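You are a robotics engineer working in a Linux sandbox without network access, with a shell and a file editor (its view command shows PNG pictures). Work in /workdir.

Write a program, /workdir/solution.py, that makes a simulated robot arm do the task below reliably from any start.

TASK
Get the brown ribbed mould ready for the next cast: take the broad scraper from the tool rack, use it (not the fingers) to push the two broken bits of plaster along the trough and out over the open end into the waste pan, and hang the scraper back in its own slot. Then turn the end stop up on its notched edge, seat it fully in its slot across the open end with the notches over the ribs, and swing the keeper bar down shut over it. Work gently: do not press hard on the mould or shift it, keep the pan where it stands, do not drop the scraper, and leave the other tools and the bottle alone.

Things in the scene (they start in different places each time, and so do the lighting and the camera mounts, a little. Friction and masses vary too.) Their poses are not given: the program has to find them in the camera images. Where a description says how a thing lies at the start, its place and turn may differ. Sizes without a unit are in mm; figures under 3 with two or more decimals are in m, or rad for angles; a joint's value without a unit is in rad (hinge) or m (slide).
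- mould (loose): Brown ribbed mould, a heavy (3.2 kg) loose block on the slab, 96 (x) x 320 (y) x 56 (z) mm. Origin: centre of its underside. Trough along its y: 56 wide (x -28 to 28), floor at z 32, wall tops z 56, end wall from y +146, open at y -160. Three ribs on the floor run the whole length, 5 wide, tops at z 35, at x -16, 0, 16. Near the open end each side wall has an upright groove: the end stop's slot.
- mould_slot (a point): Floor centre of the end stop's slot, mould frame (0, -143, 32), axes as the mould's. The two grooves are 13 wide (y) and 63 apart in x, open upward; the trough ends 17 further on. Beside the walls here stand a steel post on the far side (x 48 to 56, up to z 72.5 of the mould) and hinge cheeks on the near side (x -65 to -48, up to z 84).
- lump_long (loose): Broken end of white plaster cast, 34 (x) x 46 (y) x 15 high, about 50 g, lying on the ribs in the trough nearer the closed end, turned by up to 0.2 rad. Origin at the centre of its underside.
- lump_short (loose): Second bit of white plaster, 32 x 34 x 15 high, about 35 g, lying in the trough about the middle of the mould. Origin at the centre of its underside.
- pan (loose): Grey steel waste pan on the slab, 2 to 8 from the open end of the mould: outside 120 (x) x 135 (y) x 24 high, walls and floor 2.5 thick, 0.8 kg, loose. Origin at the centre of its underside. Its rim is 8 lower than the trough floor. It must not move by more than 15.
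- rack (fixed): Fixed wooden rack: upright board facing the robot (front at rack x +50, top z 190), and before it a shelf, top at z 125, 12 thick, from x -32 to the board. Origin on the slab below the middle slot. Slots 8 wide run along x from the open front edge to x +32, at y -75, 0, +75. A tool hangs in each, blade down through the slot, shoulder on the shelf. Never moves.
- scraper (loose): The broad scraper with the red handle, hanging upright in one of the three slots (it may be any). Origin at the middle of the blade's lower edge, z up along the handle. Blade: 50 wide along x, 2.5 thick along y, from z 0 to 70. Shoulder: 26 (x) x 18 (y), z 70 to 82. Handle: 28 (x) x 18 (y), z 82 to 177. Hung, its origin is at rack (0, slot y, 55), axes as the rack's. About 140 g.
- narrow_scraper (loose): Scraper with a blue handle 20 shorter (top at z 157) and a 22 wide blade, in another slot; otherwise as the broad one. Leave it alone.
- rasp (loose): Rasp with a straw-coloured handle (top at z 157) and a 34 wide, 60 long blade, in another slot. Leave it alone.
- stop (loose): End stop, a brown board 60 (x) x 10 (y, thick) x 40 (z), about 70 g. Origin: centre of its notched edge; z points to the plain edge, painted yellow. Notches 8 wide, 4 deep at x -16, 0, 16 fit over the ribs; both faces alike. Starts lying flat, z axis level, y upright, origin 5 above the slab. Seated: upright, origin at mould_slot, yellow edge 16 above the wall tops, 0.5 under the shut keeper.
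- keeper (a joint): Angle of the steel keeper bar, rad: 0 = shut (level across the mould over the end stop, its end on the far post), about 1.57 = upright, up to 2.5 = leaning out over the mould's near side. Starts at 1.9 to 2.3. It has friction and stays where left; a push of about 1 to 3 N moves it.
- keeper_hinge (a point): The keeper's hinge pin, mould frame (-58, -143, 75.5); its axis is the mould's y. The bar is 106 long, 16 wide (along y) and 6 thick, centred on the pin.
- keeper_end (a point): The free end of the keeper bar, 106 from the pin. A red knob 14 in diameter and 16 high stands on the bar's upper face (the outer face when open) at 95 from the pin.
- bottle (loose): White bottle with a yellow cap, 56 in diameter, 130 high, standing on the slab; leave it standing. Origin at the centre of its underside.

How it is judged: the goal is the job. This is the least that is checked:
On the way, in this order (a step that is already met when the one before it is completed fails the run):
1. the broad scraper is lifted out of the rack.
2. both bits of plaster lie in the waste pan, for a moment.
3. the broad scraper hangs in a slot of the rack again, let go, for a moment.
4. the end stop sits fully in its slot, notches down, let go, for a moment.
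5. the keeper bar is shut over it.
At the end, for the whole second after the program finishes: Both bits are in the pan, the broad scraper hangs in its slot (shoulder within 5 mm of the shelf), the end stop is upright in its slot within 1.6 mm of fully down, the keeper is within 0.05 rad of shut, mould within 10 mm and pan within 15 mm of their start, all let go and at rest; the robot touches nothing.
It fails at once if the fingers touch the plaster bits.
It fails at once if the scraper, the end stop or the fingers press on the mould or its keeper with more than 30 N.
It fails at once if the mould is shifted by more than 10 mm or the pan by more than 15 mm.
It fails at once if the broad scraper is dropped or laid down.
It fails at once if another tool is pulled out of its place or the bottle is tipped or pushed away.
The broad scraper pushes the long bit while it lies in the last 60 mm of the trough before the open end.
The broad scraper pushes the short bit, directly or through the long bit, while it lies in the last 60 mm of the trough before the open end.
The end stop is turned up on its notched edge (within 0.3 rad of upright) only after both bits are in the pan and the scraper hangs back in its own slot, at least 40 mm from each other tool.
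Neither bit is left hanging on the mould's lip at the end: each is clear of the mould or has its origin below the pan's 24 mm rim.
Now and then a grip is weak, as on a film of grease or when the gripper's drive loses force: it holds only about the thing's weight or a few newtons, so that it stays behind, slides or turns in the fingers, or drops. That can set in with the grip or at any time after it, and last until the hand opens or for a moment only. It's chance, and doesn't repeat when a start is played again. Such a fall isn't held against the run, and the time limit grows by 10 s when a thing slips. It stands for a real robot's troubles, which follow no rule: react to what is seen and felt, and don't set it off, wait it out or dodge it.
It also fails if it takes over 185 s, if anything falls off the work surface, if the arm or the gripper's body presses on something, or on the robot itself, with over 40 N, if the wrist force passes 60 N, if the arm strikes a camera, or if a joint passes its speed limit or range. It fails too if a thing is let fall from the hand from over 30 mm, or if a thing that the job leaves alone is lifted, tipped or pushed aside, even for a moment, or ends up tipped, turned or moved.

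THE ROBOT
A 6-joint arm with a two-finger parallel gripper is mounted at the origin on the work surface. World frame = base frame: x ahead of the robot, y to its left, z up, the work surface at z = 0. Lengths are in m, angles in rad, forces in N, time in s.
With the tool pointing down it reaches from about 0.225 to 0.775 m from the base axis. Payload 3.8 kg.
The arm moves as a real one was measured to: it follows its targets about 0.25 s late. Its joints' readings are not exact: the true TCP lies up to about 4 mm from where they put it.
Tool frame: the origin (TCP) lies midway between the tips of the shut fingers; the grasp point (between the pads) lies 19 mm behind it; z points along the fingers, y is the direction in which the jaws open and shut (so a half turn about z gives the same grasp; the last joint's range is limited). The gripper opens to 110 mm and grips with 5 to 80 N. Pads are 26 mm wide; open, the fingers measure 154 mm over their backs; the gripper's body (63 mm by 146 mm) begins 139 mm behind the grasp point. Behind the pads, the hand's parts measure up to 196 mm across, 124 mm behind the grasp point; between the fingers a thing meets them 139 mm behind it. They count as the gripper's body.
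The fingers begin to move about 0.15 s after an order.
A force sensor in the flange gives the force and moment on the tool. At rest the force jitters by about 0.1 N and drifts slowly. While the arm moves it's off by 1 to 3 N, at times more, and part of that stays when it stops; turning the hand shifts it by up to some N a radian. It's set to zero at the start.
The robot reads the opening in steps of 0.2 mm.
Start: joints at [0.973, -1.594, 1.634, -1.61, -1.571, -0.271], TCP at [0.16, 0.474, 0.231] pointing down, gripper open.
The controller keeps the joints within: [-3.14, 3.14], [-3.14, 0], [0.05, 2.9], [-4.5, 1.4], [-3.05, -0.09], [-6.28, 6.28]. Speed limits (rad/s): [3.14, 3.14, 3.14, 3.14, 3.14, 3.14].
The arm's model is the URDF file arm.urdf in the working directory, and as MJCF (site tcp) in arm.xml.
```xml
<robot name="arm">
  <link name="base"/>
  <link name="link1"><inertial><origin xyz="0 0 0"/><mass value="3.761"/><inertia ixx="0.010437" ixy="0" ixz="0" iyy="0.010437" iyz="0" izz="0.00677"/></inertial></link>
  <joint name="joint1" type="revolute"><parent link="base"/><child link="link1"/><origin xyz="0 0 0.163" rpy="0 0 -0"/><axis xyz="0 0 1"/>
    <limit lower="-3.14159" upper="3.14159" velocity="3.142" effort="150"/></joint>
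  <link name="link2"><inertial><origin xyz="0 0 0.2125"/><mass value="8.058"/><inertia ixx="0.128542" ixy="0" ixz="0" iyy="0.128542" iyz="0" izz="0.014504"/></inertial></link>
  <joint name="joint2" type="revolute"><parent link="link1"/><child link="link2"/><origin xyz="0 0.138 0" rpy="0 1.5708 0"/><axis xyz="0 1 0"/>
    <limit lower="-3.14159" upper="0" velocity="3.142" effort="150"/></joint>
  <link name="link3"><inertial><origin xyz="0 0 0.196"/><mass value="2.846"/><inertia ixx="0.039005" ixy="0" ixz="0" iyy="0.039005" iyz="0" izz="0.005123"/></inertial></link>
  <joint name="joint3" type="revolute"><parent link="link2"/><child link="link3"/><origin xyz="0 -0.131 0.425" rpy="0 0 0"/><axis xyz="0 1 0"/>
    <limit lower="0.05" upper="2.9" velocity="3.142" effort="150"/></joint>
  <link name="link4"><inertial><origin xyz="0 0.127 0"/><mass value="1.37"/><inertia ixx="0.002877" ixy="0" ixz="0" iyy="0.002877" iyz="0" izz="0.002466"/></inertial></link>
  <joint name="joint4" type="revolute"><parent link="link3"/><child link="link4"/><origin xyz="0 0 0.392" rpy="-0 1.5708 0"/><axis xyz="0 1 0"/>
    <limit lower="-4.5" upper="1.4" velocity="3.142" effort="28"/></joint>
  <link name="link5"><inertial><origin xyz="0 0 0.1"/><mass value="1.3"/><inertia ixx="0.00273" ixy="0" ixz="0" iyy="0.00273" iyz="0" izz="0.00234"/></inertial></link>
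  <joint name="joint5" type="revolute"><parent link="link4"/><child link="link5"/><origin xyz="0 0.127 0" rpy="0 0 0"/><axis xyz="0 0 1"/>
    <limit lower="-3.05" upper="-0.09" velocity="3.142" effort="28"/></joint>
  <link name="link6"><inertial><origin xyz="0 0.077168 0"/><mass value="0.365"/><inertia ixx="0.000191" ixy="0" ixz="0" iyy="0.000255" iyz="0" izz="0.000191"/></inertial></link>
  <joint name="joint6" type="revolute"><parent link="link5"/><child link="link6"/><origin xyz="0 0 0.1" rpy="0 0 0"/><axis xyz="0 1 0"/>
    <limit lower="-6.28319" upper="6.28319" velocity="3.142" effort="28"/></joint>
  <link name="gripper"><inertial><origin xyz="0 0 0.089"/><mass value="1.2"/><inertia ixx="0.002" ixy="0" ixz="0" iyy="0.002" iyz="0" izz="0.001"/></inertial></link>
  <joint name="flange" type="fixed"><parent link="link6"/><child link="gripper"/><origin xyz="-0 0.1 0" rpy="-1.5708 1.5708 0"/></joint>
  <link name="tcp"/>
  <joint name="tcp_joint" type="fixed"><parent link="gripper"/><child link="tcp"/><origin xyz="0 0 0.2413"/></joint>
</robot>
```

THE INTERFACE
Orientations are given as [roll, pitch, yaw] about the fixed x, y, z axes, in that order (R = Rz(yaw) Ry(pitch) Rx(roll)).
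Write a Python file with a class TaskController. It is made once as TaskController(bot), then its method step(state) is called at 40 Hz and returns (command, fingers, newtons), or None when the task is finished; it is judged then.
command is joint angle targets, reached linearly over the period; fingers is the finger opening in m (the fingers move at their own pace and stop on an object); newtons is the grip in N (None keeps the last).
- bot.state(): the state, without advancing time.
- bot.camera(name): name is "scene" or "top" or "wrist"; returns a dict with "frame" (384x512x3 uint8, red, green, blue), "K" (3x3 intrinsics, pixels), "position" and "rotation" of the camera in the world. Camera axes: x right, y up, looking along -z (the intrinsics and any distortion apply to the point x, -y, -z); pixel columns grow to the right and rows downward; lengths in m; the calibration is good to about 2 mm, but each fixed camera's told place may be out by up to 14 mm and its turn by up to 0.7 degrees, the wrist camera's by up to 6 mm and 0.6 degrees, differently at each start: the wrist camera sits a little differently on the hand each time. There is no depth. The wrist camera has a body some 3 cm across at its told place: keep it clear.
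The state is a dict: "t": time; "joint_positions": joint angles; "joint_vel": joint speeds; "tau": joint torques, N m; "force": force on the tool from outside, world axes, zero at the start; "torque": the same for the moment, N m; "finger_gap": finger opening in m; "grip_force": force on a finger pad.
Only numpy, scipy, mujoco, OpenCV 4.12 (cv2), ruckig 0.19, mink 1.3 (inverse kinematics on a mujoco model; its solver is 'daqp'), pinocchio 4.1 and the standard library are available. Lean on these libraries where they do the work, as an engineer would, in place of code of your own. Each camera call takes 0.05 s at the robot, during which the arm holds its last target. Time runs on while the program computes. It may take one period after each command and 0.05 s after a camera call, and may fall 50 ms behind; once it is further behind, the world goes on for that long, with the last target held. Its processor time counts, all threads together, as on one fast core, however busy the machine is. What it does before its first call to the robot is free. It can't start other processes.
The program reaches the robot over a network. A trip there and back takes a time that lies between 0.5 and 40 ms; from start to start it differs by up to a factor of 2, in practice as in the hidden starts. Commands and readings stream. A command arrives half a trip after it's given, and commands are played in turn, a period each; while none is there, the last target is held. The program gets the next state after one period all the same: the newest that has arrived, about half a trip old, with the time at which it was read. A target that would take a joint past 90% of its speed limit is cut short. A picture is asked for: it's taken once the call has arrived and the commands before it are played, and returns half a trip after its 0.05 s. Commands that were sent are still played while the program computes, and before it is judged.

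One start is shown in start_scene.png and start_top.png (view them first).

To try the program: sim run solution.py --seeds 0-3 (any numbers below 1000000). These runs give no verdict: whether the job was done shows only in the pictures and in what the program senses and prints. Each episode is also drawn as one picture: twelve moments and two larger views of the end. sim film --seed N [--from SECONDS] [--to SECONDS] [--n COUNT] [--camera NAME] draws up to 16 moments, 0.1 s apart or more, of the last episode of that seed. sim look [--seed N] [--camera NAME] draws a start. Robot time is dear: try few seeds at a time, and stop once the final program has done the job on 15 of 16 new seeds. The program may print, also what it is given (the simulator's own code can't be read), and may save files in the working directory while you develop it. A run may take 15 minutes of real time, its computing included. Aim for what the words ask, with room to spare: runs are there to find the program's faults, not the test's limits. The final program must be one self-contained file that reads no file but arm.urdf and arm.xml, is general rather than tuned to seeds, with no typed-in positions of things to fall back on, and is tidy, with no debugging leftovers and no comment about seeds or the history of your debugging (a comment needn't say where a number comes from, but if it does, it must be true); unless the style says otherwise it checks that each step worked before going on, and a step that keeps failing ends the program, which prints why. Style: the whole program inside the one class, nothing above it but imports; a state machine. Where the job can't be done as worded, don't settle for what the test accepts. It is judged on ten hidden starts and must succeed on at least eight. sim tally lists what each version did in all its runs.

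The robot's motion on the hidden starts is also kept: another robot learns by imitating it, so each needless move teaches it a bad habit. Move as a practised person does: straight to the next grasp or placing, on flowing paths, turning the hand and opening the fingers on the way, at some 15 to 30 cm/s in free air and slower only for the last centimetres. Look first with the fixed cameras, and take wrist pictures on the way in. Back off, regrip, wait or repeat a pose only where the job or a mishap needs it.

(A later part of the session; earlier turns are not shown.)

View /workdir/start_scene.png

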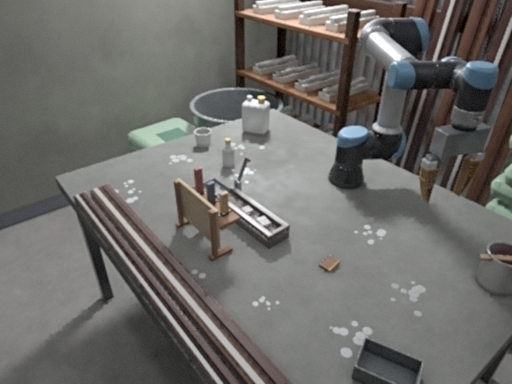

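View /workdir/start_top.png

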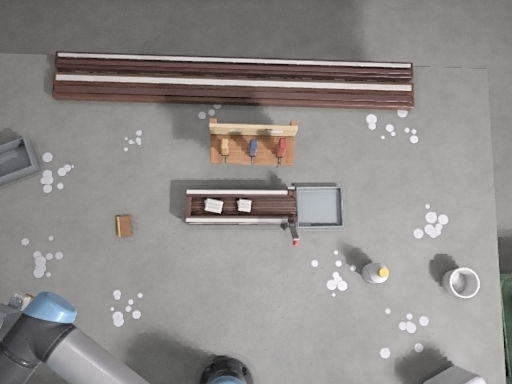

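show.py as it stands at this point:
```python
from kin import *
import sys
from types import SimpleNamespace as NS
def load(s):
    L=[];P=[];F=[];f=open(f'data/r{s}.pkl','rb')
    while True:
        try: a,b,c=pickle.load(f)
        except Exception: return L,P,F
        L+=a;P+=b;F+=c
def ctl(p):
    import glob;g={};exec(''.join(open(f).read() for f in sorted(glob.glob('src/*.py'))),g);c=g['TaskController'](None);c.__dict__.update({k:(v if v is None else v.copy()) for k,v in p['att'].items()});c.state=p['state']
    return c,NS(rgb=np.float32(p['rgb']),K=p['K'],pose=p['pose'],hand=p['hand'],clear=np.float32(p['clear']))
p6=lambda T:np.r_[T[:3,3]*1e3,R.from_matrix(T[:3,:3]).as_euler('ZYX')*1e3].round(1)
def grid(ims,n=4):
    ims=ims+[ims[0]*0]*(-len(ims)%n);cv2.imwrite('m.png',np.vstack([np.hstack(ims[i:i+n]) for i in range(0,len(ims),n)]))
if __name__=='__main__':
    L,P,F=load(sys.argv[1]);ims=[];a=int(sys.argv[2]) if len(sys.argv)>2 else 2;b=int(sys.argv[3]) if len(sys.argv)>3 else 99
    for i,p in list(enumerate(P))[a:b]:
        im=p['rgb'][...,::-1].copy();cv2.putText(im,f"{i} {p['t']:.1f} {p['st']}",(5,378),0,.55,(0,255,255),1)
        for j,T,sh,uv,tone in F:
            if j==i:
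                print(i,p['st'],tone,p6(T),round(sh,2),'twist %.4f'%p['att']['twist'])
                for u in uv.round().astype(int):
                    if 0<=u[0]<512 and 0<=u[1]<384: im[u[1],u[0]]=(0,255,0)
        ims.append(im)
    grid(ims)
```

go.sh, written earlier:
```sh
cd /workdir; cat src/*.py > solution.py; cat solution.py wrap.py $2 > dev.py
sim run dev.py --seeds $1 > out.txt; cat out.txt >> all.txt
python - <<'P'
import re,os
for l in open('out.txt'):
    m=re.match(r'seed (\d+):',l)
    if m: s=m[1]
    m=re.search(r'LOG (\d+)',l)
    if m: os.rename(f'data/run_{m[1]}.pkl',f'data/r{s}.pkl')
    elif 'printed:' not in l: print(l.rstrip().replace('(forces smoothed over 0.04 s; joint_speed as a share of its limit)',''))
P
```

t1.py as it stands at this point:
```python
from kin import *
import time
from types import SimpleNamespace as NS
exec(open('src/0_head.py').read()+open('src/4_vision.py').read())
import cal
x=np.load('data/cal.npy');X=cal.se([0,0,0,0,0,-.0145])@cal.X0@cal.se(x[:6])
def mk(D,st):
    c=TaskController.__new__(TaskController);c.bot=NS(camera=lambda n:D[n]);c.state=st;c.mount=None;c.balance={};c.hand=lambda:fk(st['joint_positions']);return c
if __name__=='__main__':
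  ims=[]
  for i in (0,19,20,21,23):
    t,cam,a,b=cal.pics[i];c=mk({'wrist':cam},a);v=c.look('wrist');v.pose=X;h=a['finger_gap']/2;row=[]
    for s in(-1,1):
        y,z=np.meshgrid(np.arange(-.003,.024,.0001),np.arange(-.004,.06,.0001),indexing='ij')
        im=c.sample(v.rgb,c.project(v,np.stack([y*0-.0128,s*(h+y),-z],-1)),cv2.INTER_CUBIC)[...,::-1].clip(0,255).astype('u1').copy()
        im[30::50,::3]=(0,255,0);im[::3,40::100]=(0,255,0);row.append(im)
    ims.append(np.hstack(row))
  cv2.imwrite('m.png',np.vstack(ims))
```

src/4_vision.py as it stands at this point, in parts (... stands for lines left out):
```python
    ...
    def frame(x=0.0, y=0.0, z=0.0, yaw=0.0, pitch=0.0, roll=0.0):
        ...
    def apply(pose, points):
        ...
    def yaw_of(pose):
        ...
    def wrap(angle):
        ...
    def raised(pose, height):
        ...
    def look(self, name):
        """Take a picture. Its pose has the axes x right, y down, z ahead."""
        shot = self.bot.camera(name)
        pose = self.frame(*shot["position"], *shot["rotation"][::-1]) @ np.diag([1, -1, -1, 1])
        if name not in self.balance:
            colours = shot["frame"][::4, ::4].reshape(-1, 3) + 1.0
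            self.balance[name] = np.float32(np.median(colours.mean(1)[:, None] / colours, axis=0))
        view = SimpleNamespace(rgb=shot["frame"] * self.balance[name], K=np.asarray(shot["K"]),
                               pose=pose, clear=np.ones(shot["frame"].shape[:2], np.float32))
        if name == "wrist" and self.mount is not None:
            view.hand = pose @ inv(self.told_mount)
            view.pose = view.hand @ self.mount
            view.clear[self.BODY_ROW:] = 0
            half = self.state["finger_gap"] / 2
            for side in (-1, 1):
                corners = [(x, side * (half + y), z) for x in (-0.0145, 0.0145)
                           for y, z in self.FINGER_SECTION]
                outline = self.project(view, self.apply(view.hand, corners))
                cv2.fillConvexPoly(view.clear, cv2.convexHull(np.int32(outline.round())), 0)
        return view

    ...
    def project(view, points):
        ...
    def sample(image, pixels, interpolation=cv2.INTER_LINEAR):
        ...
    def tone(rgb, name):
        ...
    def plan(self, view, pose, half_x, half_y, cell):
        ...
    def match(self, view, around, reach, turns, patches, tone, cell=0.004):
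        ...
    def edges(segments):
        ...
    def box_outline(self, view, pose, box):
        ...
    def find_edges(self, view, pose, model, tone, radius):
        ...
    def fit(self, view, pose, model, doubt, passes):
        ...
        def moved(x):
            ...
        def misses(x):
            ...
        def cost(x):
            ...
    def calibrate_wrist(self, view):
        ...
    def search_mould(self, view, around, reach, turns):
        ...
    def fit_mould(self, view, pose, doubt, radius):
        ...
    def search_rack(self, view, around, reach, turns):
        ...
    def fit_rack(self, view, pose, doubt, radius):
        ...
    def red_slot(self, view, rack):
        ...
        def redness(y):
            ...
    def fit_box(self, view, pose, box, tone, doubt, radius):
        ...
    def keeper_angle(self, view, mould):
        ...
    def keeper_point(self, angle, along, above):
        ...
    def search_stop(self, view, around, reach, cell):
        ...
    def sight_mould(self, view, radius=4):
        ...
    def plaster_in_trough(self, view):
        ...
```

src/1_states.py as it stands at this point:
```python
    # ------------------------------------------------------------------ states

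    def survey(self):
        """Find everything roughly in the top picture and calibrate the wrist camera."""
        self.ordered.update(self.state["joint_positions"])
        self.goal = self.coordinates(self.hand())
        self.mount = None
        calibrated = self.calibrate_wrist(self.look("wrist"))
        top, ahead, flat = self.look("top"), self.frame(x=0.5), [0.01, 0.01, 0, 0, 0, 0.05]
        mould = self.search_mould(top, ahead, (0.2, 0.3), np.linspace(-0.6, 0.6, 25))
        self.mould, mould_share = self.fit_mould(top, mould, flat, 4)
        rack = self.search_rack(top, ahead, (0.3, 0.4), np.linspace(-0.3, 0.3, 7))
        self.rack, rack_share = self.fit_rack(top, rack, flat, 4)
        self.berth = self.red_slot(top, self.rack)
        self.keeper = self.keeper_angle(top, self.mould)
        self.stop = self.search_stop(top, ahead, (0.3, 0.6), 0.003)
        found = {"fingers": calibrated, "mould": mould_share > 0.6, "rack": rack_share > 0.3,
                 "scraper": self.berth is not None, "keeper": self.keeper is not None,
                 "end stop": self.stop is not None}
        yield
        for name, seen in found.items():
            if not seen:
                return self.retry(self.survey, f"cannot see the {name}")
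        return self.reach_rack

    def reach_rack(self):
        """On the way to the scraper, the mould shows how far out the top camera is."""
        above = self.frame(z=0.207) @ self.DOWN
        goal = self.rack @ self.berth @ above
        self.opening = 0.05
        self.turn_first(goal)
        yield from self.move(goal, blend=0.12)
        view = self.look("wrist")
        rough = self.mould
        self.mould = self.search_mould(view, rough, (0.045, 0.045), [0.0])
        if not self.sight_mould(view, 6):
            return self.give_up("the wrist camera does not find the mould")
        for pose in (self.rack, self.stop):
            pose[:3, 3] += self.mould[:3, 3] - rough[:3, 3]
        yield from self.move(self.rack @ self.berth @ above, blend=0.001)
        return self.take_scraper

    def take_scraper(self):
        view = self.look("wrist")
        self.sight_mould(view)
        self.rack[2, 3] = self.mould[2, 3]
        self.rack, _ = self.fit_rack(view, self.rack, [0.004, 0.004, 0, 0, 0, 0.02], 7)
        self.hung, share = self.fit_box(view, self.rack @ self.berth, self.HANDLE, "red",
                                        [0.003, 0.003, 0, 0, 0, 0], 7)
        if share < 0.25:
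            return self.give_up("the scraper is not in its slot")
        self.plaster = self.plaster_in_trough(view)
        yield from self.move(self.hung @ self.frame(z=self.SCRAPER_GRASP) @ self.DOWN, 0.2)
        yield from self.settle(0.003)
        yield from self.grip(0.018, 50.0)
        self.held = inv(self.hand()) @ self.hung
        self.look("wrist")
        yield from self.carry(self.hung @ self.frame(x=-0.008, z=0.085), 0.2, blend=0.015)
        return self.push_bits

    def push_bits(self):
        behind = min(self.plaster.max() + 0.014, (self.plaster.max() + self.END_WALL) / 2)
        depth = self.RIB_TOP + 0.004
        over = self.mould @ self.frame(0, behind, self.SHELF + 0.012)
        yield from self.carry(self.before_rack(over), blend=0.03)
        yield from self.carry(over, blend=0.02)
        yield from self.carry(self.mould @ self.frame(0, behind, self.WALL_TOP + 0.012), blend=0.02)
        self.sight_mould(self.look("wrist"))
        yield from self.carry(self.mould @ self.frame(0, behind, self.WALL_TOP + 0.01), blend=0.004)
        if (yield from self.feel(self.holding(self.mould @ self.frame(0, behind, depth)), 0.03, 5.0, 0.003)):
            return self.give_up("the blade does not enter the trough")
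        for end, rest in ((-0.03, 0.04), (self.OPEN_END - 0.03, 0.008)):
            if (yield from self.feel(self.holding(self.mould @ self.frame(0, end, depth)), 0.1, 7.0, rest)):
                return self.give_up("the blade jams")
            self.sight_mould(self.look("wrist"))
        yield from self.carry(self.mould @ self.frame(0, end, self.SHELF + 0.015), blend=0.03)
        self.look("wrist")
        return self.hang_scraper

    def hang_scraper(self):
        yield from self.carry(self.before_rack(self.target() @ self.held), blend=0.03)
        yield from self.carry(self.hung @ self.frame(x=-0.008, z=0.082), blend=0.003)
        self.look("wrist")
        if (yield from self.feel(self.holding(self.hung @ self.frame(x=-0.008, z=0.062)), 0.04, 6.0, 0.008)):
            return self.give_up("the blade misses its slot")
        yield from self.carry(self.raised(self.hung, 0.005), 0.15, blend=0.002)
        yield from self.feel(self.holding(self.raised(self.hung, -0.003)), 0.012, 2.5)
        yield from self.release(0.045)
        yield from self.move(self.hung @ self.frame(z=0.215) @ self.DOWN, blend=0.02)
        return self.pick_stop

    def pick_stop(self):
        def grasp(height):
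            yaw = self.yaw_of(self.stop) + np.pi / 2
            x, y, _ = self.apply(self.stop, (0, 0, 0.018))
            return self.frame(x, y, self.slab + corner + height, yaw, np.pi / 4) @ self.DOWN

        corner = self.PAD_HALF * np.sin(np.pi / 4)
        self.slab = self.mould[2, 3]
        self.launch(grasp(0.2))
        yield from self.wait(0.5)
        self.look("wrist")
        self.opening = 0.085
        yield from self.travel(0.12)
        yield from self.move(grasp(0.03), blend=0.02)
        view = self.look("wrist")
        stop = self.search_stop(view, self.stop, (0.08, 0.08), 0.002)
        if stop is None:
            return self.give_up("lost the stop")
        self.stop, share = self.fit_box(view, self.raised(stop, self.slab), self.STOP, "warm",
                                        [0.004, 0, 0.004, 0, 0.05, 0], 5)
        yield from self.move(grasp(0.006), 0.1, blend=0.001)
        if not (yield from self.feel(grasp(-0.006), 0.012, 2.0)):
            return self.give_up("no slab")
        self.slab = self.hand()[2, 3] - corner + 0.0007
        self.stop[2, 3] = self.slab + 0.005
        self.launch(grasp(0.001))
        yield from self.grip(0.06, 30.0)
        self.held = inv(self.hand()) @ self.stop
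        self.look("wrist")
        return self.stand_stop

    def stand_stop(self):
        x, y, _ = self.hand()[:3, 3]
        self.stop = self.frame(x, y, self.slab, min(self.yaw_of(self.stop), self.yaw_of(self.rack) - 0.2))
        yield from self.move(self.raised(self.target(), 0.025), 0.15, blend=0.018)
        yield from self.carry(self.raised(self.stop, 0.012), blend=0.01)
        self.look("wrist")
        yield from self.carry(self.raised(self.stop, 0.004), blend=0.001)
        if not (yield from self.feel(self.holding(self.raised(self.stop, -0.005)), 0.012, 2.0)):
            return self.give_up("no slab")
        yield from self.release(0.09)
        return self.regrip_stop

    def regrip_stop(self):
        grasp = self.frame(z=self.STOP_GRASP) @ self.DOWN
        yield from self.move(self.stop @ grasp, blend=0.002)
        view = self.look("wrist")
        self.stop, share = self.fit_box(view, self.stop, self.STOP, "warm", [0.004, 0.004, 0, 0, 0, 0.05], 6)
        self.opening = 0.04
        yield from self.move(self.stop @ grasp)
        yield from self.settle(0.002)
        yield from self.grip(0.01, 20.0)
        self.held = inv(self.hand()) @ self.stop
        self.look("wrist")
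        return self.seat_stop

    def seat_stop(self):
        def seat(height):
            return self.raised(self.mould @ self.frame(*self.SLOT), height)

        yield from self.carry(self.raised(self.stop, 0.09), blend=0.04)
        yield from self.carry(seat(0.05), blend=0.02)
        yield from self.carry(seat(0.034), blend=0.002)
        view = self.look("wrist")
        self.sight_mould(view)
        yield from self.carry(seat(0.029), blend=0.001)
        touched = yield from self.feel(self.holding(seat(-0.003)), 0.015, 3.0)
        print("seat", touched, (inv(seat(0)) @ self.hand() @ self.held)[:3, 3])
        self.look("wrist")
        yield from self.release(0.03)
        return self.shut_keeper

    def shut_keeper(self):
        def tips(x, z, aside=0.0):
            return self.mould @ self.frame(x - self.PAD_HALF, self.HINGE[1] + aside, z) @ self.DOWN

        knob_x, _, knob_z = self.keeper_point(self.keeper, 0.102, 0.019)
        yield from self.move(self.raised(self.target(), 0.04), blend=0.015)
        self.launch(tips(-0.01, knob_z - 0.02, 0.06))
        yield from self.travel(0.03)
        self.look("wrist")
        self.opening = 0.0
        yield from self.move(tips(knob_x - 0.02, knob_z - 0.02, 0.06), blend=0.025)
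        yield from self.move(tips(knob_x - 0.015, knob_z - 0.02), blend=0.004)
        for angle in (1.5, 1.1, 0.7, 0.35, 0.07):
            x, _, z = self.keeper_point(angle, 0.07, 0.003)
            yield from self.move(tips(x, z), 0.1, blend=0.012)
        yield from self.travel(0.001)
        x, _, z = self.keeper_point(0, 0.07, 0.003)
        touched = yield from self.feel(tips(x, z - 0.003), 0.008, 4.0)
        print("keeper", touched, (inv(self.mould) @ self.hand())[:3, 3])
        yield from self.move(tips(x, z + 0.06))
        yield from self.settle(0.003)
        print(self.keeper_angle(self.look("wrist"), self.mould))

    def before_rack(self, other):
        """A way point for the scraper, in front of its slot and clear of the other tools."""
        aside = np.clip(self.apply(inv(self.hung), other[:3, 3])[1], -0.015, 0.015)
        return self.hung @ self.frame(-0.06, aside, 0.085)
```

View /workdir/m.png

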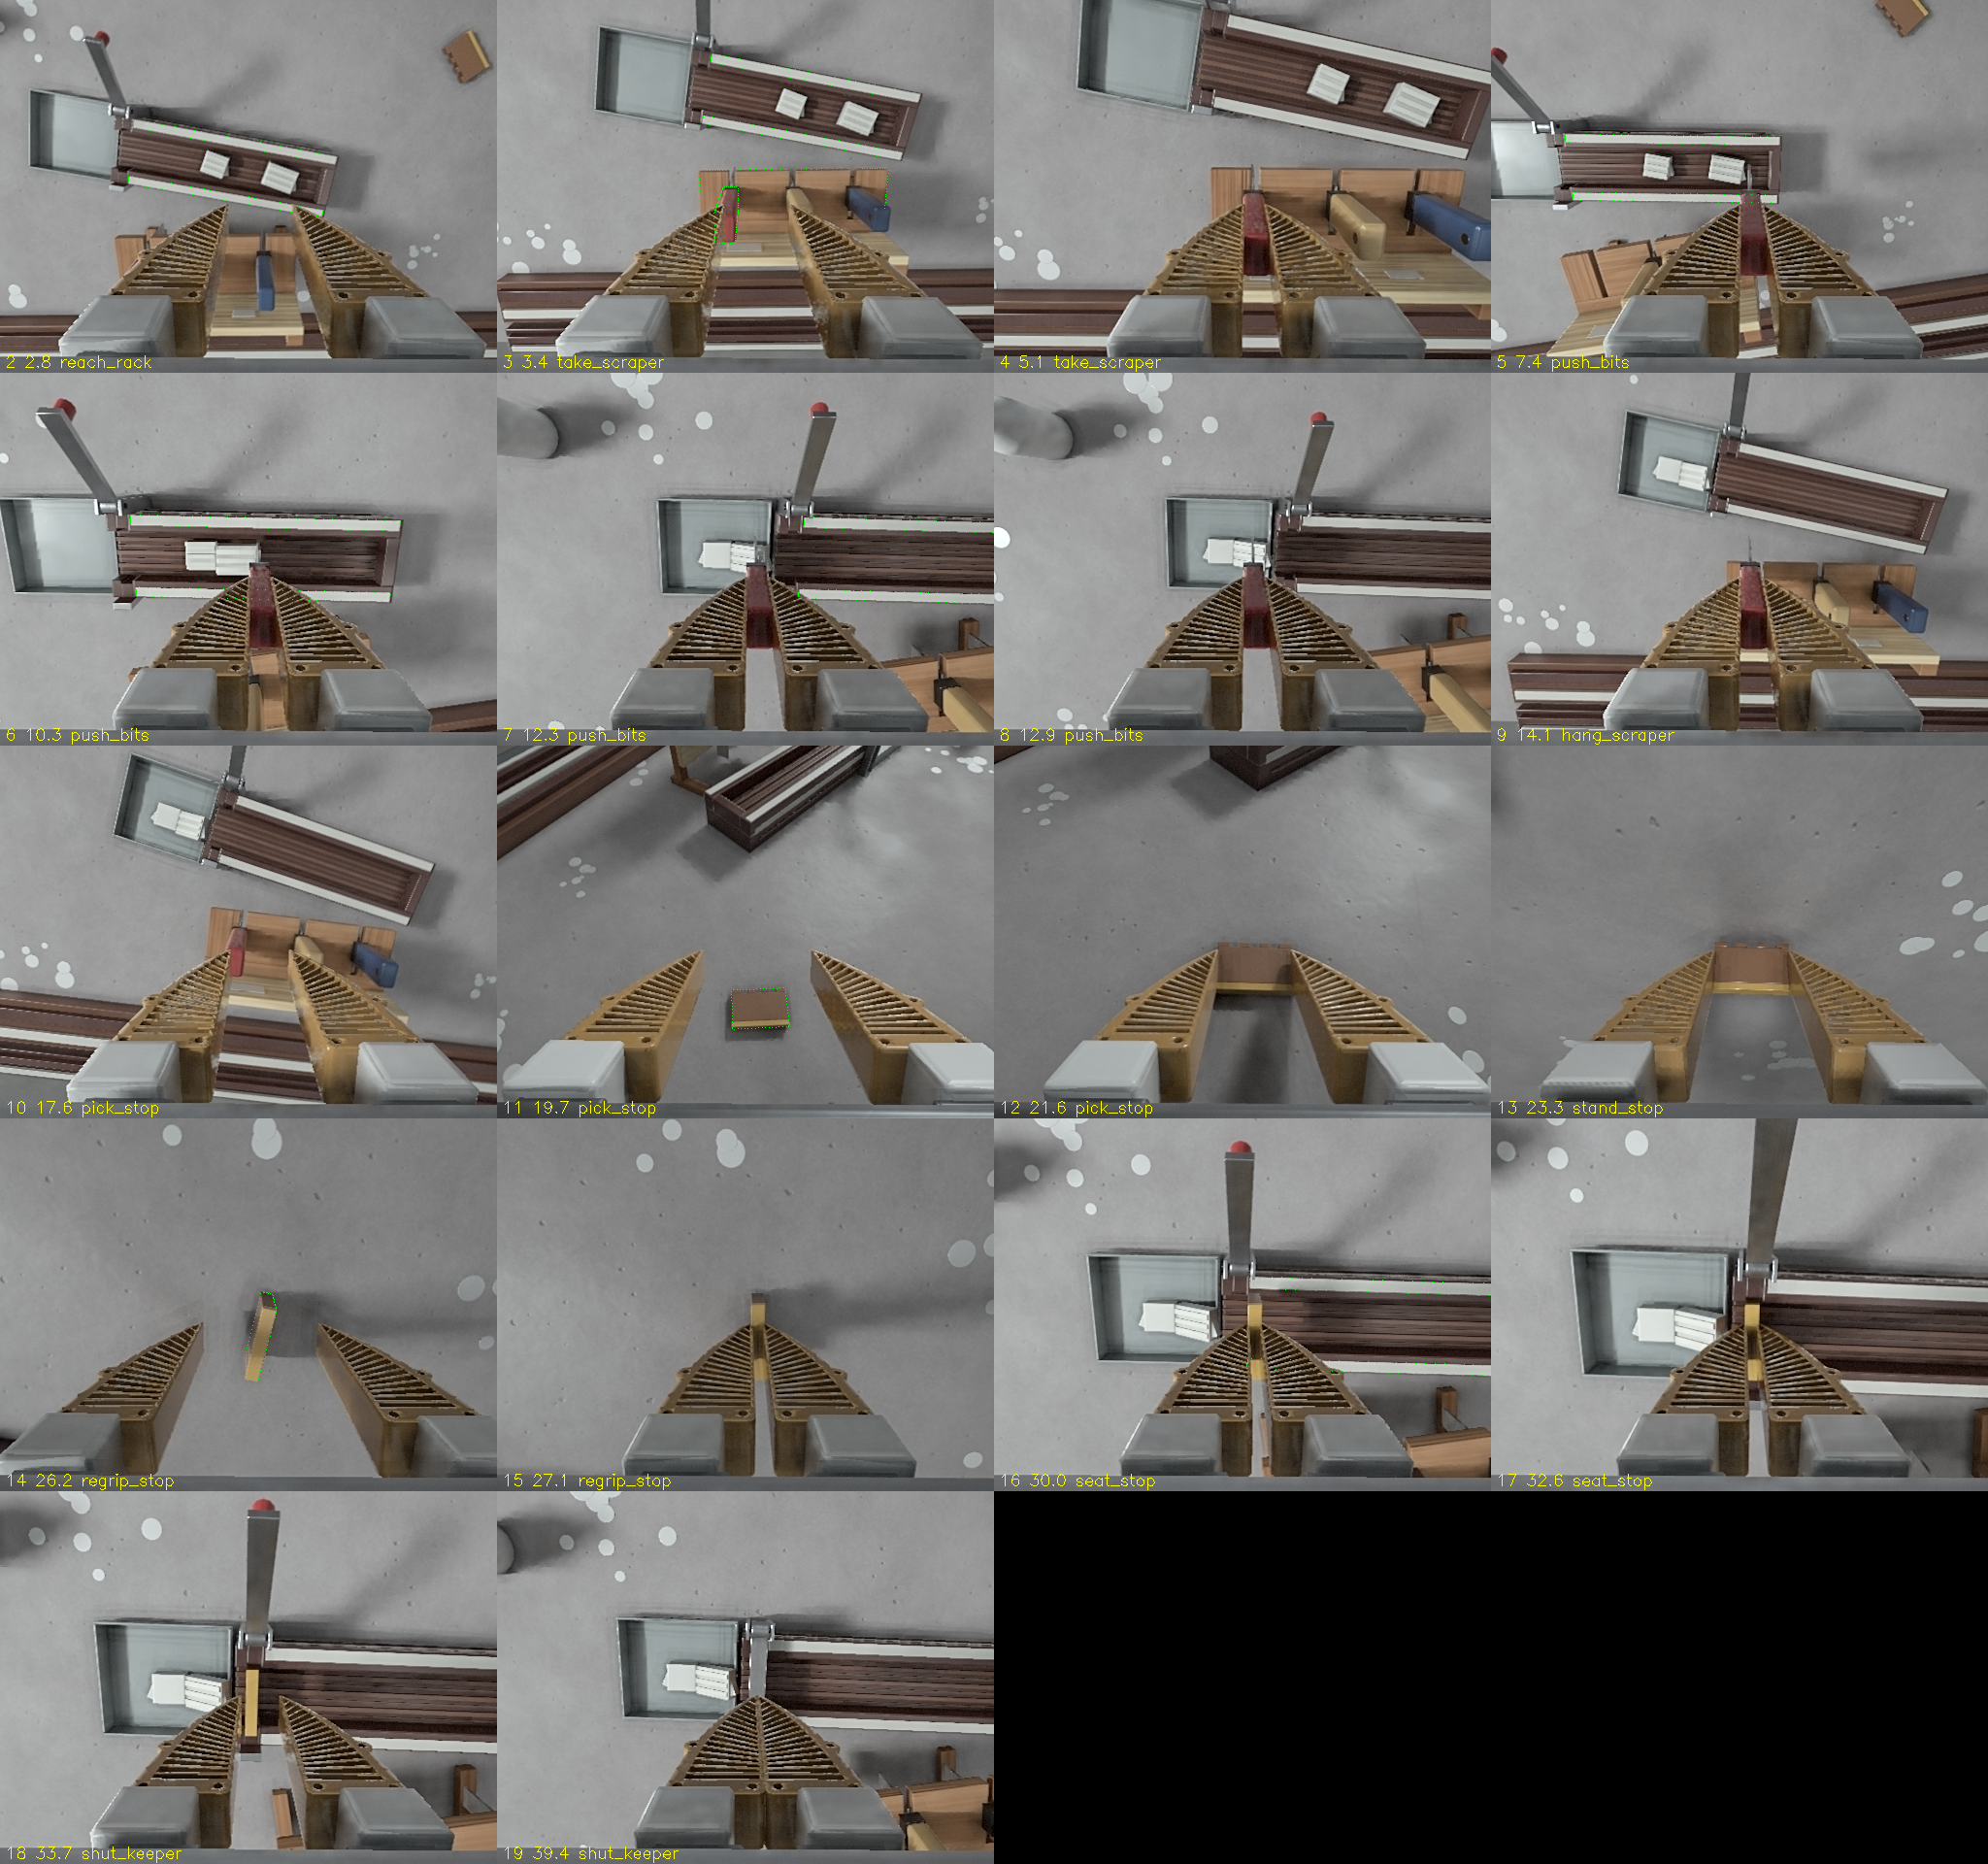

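```bash
cd /workdir; cat > plot.py <<'E'
from show import *
ims=[]
for s in sys.argv[1:]:
  L,P,F=load(s);t=np.array([l[0]['t'] for l in L]);W=1900;im=np.full((420,W,3),255,'u1');X=t/t[-1]*(W-1)
  def pl(y,c,y0,k): cv2.polylines(im,[np.int32(np.c_[X,y0-np.array(y)*k])],False,c,1,cv2.LINE_AA)
  for v in range(-10,21,5): cv2.line(im,(0,150-v*7),(W,150-v*7),(225,225,225))
  for j,c in enumerate([(0,0,255),(0,160,0),(255,0,0)]): pl([l[0]['force'][j] for l in L],c,150,7)
  pl([l[0]['grip_force'] for l in L],(0,0,0),310,1.3);pl([l[0]['finger_gap'] for l in L],(0,150,255),310,700)
  p=np.array([fk(l[0]['joint_positions'])[:3,3] for l in L]);pl(np.r_[0,np.linalg.norm(np.diff(p,axis=0),axis=1)/np.maximum(np.diff(t),.01)],(150,0,150),405,280)
  for i in range(1,len(L)):
    if L[i][1]!=L[i-1][1]: cv2.line(im,(int(X[i]),0),(int(X[i]),420),(150,150,150));cv2.putText(im,L[i][1],(int(X[i])+2,12),0,.4,(0,0,0))
  for k in range(0,int(t[-1]),2): cv2.putText(im,str(k),(int(k/t[-1]*W),417),0,.35,(0,0,0))
  ims.append(im)
cv2.imwrite('m2.png',np.vstack(ims))
E
python plot.py 2
cat > pushsim.py <<'E'
import mujoco,numpy as np,sys
from multiprocessing import Pool
def run(a):
    seed,v,z0,z1,y1=a;r=np.random.default_rng(seed);gap=r.uniform(.002,.008);mu=r.uniform(.35,.9)
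    b=lambda p,s:f'<geom type="box" pos="{p[0]} {p[1]} {p[2]}" size="{s[0]} {s[1]} {s[2]}"/>'
    pan=b((0,0,.00125),(.06,.0675,.00125))+''.join(b((s*.05875,0,.012),(.00125,.0675,.012))+b((0,s*.06625,.012),(.06,.00125,.012)) for s in(1,-1))
    x=f'''<mujoco><compiler angle="radian"/><option timestep="0.001" cone="elliptic" impratio="5" integrator="implicitfast"/><default><geom friction="{mu}" solref="0.005 1"/></default><worldbody><geom type="plane" size="1 1 1"/>
    {b((0,0,.016),(.048,.16,.016))}{''.join(b((x,0,.0335),(.0025,.16,.0015)) for x in(-.016,0,.016))}{''.join(b((x,0,.044),(.01,.16,.012)) for x in(-.038,.038))}
    <body pos="0 {-.16-gap-.0675} 0"><freejoint/><inertial pos="0 0 .005" mass=".8" diaginertia=".001 .001 .002"/>{pan}</body>
    <body pos="{r.uniform(-.004,.004)} .0 .0426" euler="0 0 {r.uniform(-.2,.2)}"><freejoint/><geom type="box" size=".017 .023 .0075" mass=".05"/></body>
    <body pos="{r.uniform(-.004,.004)} -.05 .0426" euler="0 0 {r.uniform(-.2,.2)}"><freejoint/><geom type="box" size=".016 .017 .0075" mass=".035"/></body>
    <body gravcomp="1"><joint type="slide" axis="0 1 0" name="y"/><joint type="slide" axis="0 0 1" name="z"/><geom type="box" pos="0 0 .035" size=".025 .00125 .035" mass="1"/></body></worldbody>
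    <actuator><position joint="y" kp="4000" kv="100"/><position joint="z" kp="9000" kv="225"/></actuator></mujoco>'''
    m=mujoco.MjModel.from_xml_string(x);d=mujoco.MjData(m);y=.03;d.qpos[-2:]=y,z0;fm=0;p0=d.qpos[1];end=-.21;vv=0;k=0
    while k<600:
        vv=min(v,vv+.0009,np.sqrt(max(2*.9*(y-end),0)));y-=vv*.001;k+=y<end+.0005;d.ctrl[:]=y,np.interp(-y,[.164,-y1],[z0,z1]);mujoco.mj_step(m,d);fm=max(fm,abs(d.actuator_force[1]))
    t=[np.degrees(np.arccos(min(1,abs(d.xmat[i][8])))) for i in(2,3)];z=d.xpos[2:4,2]
    rim=any({m.geom_bodyid[c.geom1],m.geom_bodyid[c.geom2]}&{0,1} and c.pos[2]>.0225 for c in d.contact)
    return max(t)<5 and max(z)<.012,rim,max(z),fm,abs(d.qpos[1]-p0)
if __name__=='__main__':
  with Pool(4) as p:
    for v in(.04,.1,.15,.2,.25):
      for z0,z1,y1 in((.039,.039,-.18),(.037,.037,-.18),(.038,.034,-.18),(.038,.029,-.182),(.038,.029,-.2)):
        o=np.array(p.map(run,[(s,v,z0,z1,y1) for s in range(40)]));print(v,z0,z1,y1,'flat %.2f onrim %.2f zmax %.3f fz med %.1f max %.1f pan %.4f'%(o[:,0].mean(),o[:,1].mean(),o[:,2].max(),np.median(o[:,3]),o[:,3].max(),o[:,4].max()))
E
time python pushsim.py
```

View /workdir/m2.png

```text
0.04 0.039 0.039 -0.18 flat 0.03 onrim 0.50 zmax 0.032 fz med 1.2 max 4.4 pan 0.0000
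0.04 0.037 0.037 -0.18 flat 0.03 onrim 0.00 zmax 0.041 fz med 0.8 max 3.4 pan 0.0000
0.04 0.038 0.034 -0.18 flat 0.07 onrim 0.00 zmax 0.040 fz med 1.0 max 2.8 pan 0.0000
0.04 0.038 0.029 -0.182 flat 0.12 onrim 0.00 zmax 0.040 fz med 22.6 max 26.0 pan 0.0001
0.04 0.038 0.029 -0.2 flat 0.12 onrim 0.00 zmax 0.040 fz med 24.2 max 28.7 pan 0.0000
0.1 0.039 0.039 -0.18 flat 0.28 onrim 0.25 zmax 0.031 fz med 1.0 max 6.8 pan 0.0000
0.1 0.037 0.037 -0.18 flat 0.25 onrim 0.00 zmax 0.033 fz med 1.0 max 5.9 pan 0.0000
0.1 0.038 0.034 -0.18 flat 0.35 onrim 0.00 zmax 0.029 fz med 1.2 max 15.1 pan 0.0000
0.1 0.038 0.029 -0.182 flat 0.42 onrim 0.00 zmax 0.029 fz med 2.2 max 31.1 pan 0.0000
0.1 0.038 0.029 -0.2 flat 0.42 onrim 0.00 zmax 0.026 fz med 1.4 max 40.9 pan 0.0000
0.15 0.039 0.039 -0.18 flat 0.07 onrim 0.28 zmax 0.029 fz med 1.4 max 9.4 pan 0.0000
0.15 0.037 0.037 -0.18 flat 0.12 onrim 0.00 zmax 0.025 fz med 1.5 max 6.0 pan 0.0000
0.15 0.038 0.034 -0.18 flat 0.07 onrim 0.00 zmax 0.025 fz med 2.4 max 12.3 pan 0.0000
0.15 0.038 0.029 -0.182 flat 0.07 onrim 0.00 zmax 0.026 fz med 5.8 max 26.4 pan 0.0000
0.15 0.038 0.029 -0.2 flat 0.07 onrim 0.00 zmax 0.024 fz med 24.0 max 29.0 pan 0.0000
0.2 0.039 0.039 -0.18 flat 0.03 onrim 0.07 zmax 0.028 fz med 1.1 max 57.0 pan 0.0000
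0.2 0.037 0.037 -0.18 flat 0.00 onrim 0.00 zmax 0.025 fz med 1.1 max 5.7 pan 0.0000
0.2 0.038 0.034 -0.18 flat 0.00 onrim 0.00 zmax 0.025 fz med 1.9 max 5.6 pan 0.0000
0.2 0.038 0.029 -0.182 flat 0.03 onrim 0.00 zmax 0.028 fz med 4.3 max 24.5 pan 0.0000
0.2 0.038 0.029 -0.2 flat 0.03 onrim 0.00 zmax 0.028 fz med 7.0 max 24.3 pan 0.0000
0.25 0.039 0.039 -0.18 flat 0.00 onrim 0.00 zmax 0.025 fz med 1.2 max 42.2 pan 0.0000
0.25 0.037 0.037 -0.18 flat 0.00 onrim 0.00 zmax 0.025 fz med 1.1 max 38.4 pan 0.0000
0.25 0.038 0.034 -0.18 flat 0.03 onrim 0.00 zmax 0.025 fz med 2.3 max 7.5 pan 0.0000
0.25 0.038 0.029 -0.182 flat 0.25 onrim 0.00 zmax 0.028 fz med 4.7 max 55.4 pan 0.0000
0.25 0.038 0.029 -0.2 flat 0.20 onrim 0.00 zmax 0.029 fz med 4.2 max 53.6 pan 0.0000

real	0m42.818s
user	2m23.439s
sys	0m0.169s
```

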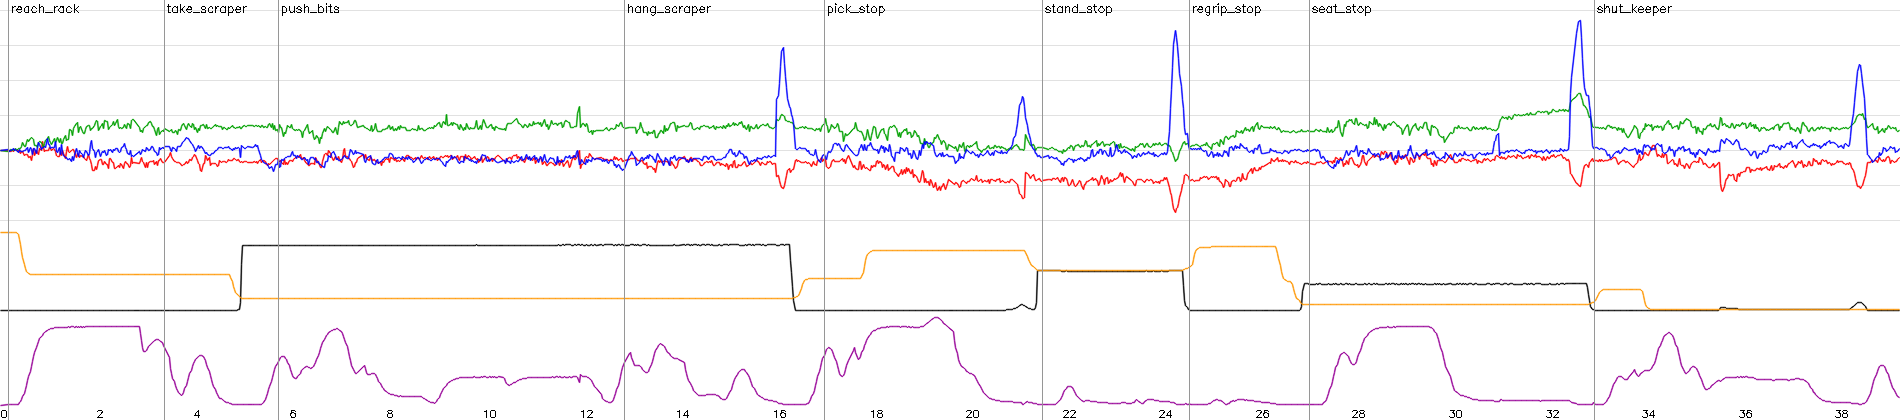

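```bash
cd /workdir; python - <<'E'
s=open('src/4_vision.py').read()
s=s.replace("view.hand = pose @ inv(self.told_mount)\n","view.hand = pose @ inv(self.told_mount) @ self.frame(yaw=self.twist)\n")
open('src/4_vision.py','w').write(s)
s=open('src/1_states.py').read()
s=s.replace("self.RIB_TOP + 0.004","self.RIB_TOP + 0.0025")
s=s.replace("""        for end, rest in ((-0.03, 0.04), (self.OPEN_END - 0.03, 0.008)):""","""        for end, depth, rest in ((-0.03, depth, 0.04), (self.OPEN_END - 0.008, depth, 0.04), (self.OPEN_END - 0.04, 0.035, 0.008)):""")
s=s.replace("""            self.sight_mould(self.look("wrist"))
        yield from self.carry(self.mould @ self.frame(0, end""","""            if end != self.OPEN_END - 0.008:
                self.sight_mould(self.look("wrist"))
        yield from self.carry(self.mould @ self.frame(0, end""")
s=s.replace("self.raised(self.hung, 0.005), 0.15, blend=0.002","self.raised(self.hung, 0.002), 0.15, blend=0.001").replace("-0.003)), 0.012, 2.5","-0.003)), 0.007, 2.5")
s=s.replace("self.raised(self.stop, 0.004), blend","self.raised(self.stop, 0.003), blend").replace("-0.005)), 0.012, 2.0","-0.005)), 0.007, 2.0")
s=s.replace("""        touched = yield from self.feel(self.holding(seat(-0.003)), 0.015, 3.0)
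""","""        touched = ((yield from self.feel(self.holding(seat(0.019)), 0.012, 3.0, 0.003))
                   or (yield from self.feel(self.holding(seat(0.002)), 0.025, 4.0, 0.006))
                   or (yield from self.feel(self.holding(seat(-0.003)), 0.006, 3.0)))
""")
open('src/1_states.py','w').write(s)
E
bash go.sh 3-10; python plot.py 3 4 5 6
```

View /workdir/m2.png

```text
seed 3: ran (9.18 s)
  peaks : {'wrist_N': 30.53, 'joint_speed': 0.65}
    7.8 s: giving up: the blade does not enter the trough
seed 4: ran (41.13 s)
  peaks : {'wrist_N': 25.87, 'joint_speed': 0.66}
    seat False [-1.14972340e-06  7.88250995e-06 -2.08195806e-03]
    keeper False [-0.00016641 -0.14310414  0.07643155]
    None
seed 5: ran (4.46 s)
  peaks : {'wrist_N': 1.3, 'joint_speed': 0.67}
    3.1 s: giving up: the scraper is not in its slot
seed 6: stopped at 14.54 s: the force at the wrist passed 60 N (14.54 s)
  peaks : {'wrist_N': 62.37, 'joint_speed': 0.65}
seed 7: ran (40.17 s)
  peaks : {'wrist_N': 23.09, 'joint_speed': 0.66}
    seat True [ 2.12883804e-04 -5.28232653e-05  6.02049455e-04]
    keeper True [-0.0001711  -0.14303591  0.07646418]
    None
seed 8: ran (39.81 s)
  peaks : {'wrist_N': 13.07, 'joint_speed': 0.66}
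    seat True [ 6.98074652e-05 -6.89000472e-05 -1.45387657e-03]
    keeper True [-0.00037959 -0.1430897   0.07731176]
    None
seed 9: ran (4.88 s)
  peaks : {'wrist_N': 1.32, 'joint_speed': 0.67}
    3.5 s: giving up: the scraper is not in its slot
seed 10: ran (41.19 s)
  peaks : {'wrist_N': 15.33, 'joint_speed': 0.67}
    seat False [-1.68547100e-06 -5.12289022e-08 -2.03076599e-03]
    keeper False [-0.0003284  -0.14308279  0.07642883]
    None
seed 3 drawn, picture: /workdir/pics/film_36_3.png
seed 4 drawn, picture: /workdir/pics/film_36_4.png
seed 5 drawn, picture: /workdir/pics/film_36_5.png
seed 6 drawn, picture: /workdir/pics/film_36_6.png
seed 7 drawn, picture: /workdir/pics/film_36_7.png
seed 8 drawn, picture: /workdir/pics/film_36_8.png
seed 9 drawn, picture: /workdir/pics/film_36_9.png
seed 10 drawn, picture: /workdir/pics/film_36_10.png
8 run
```

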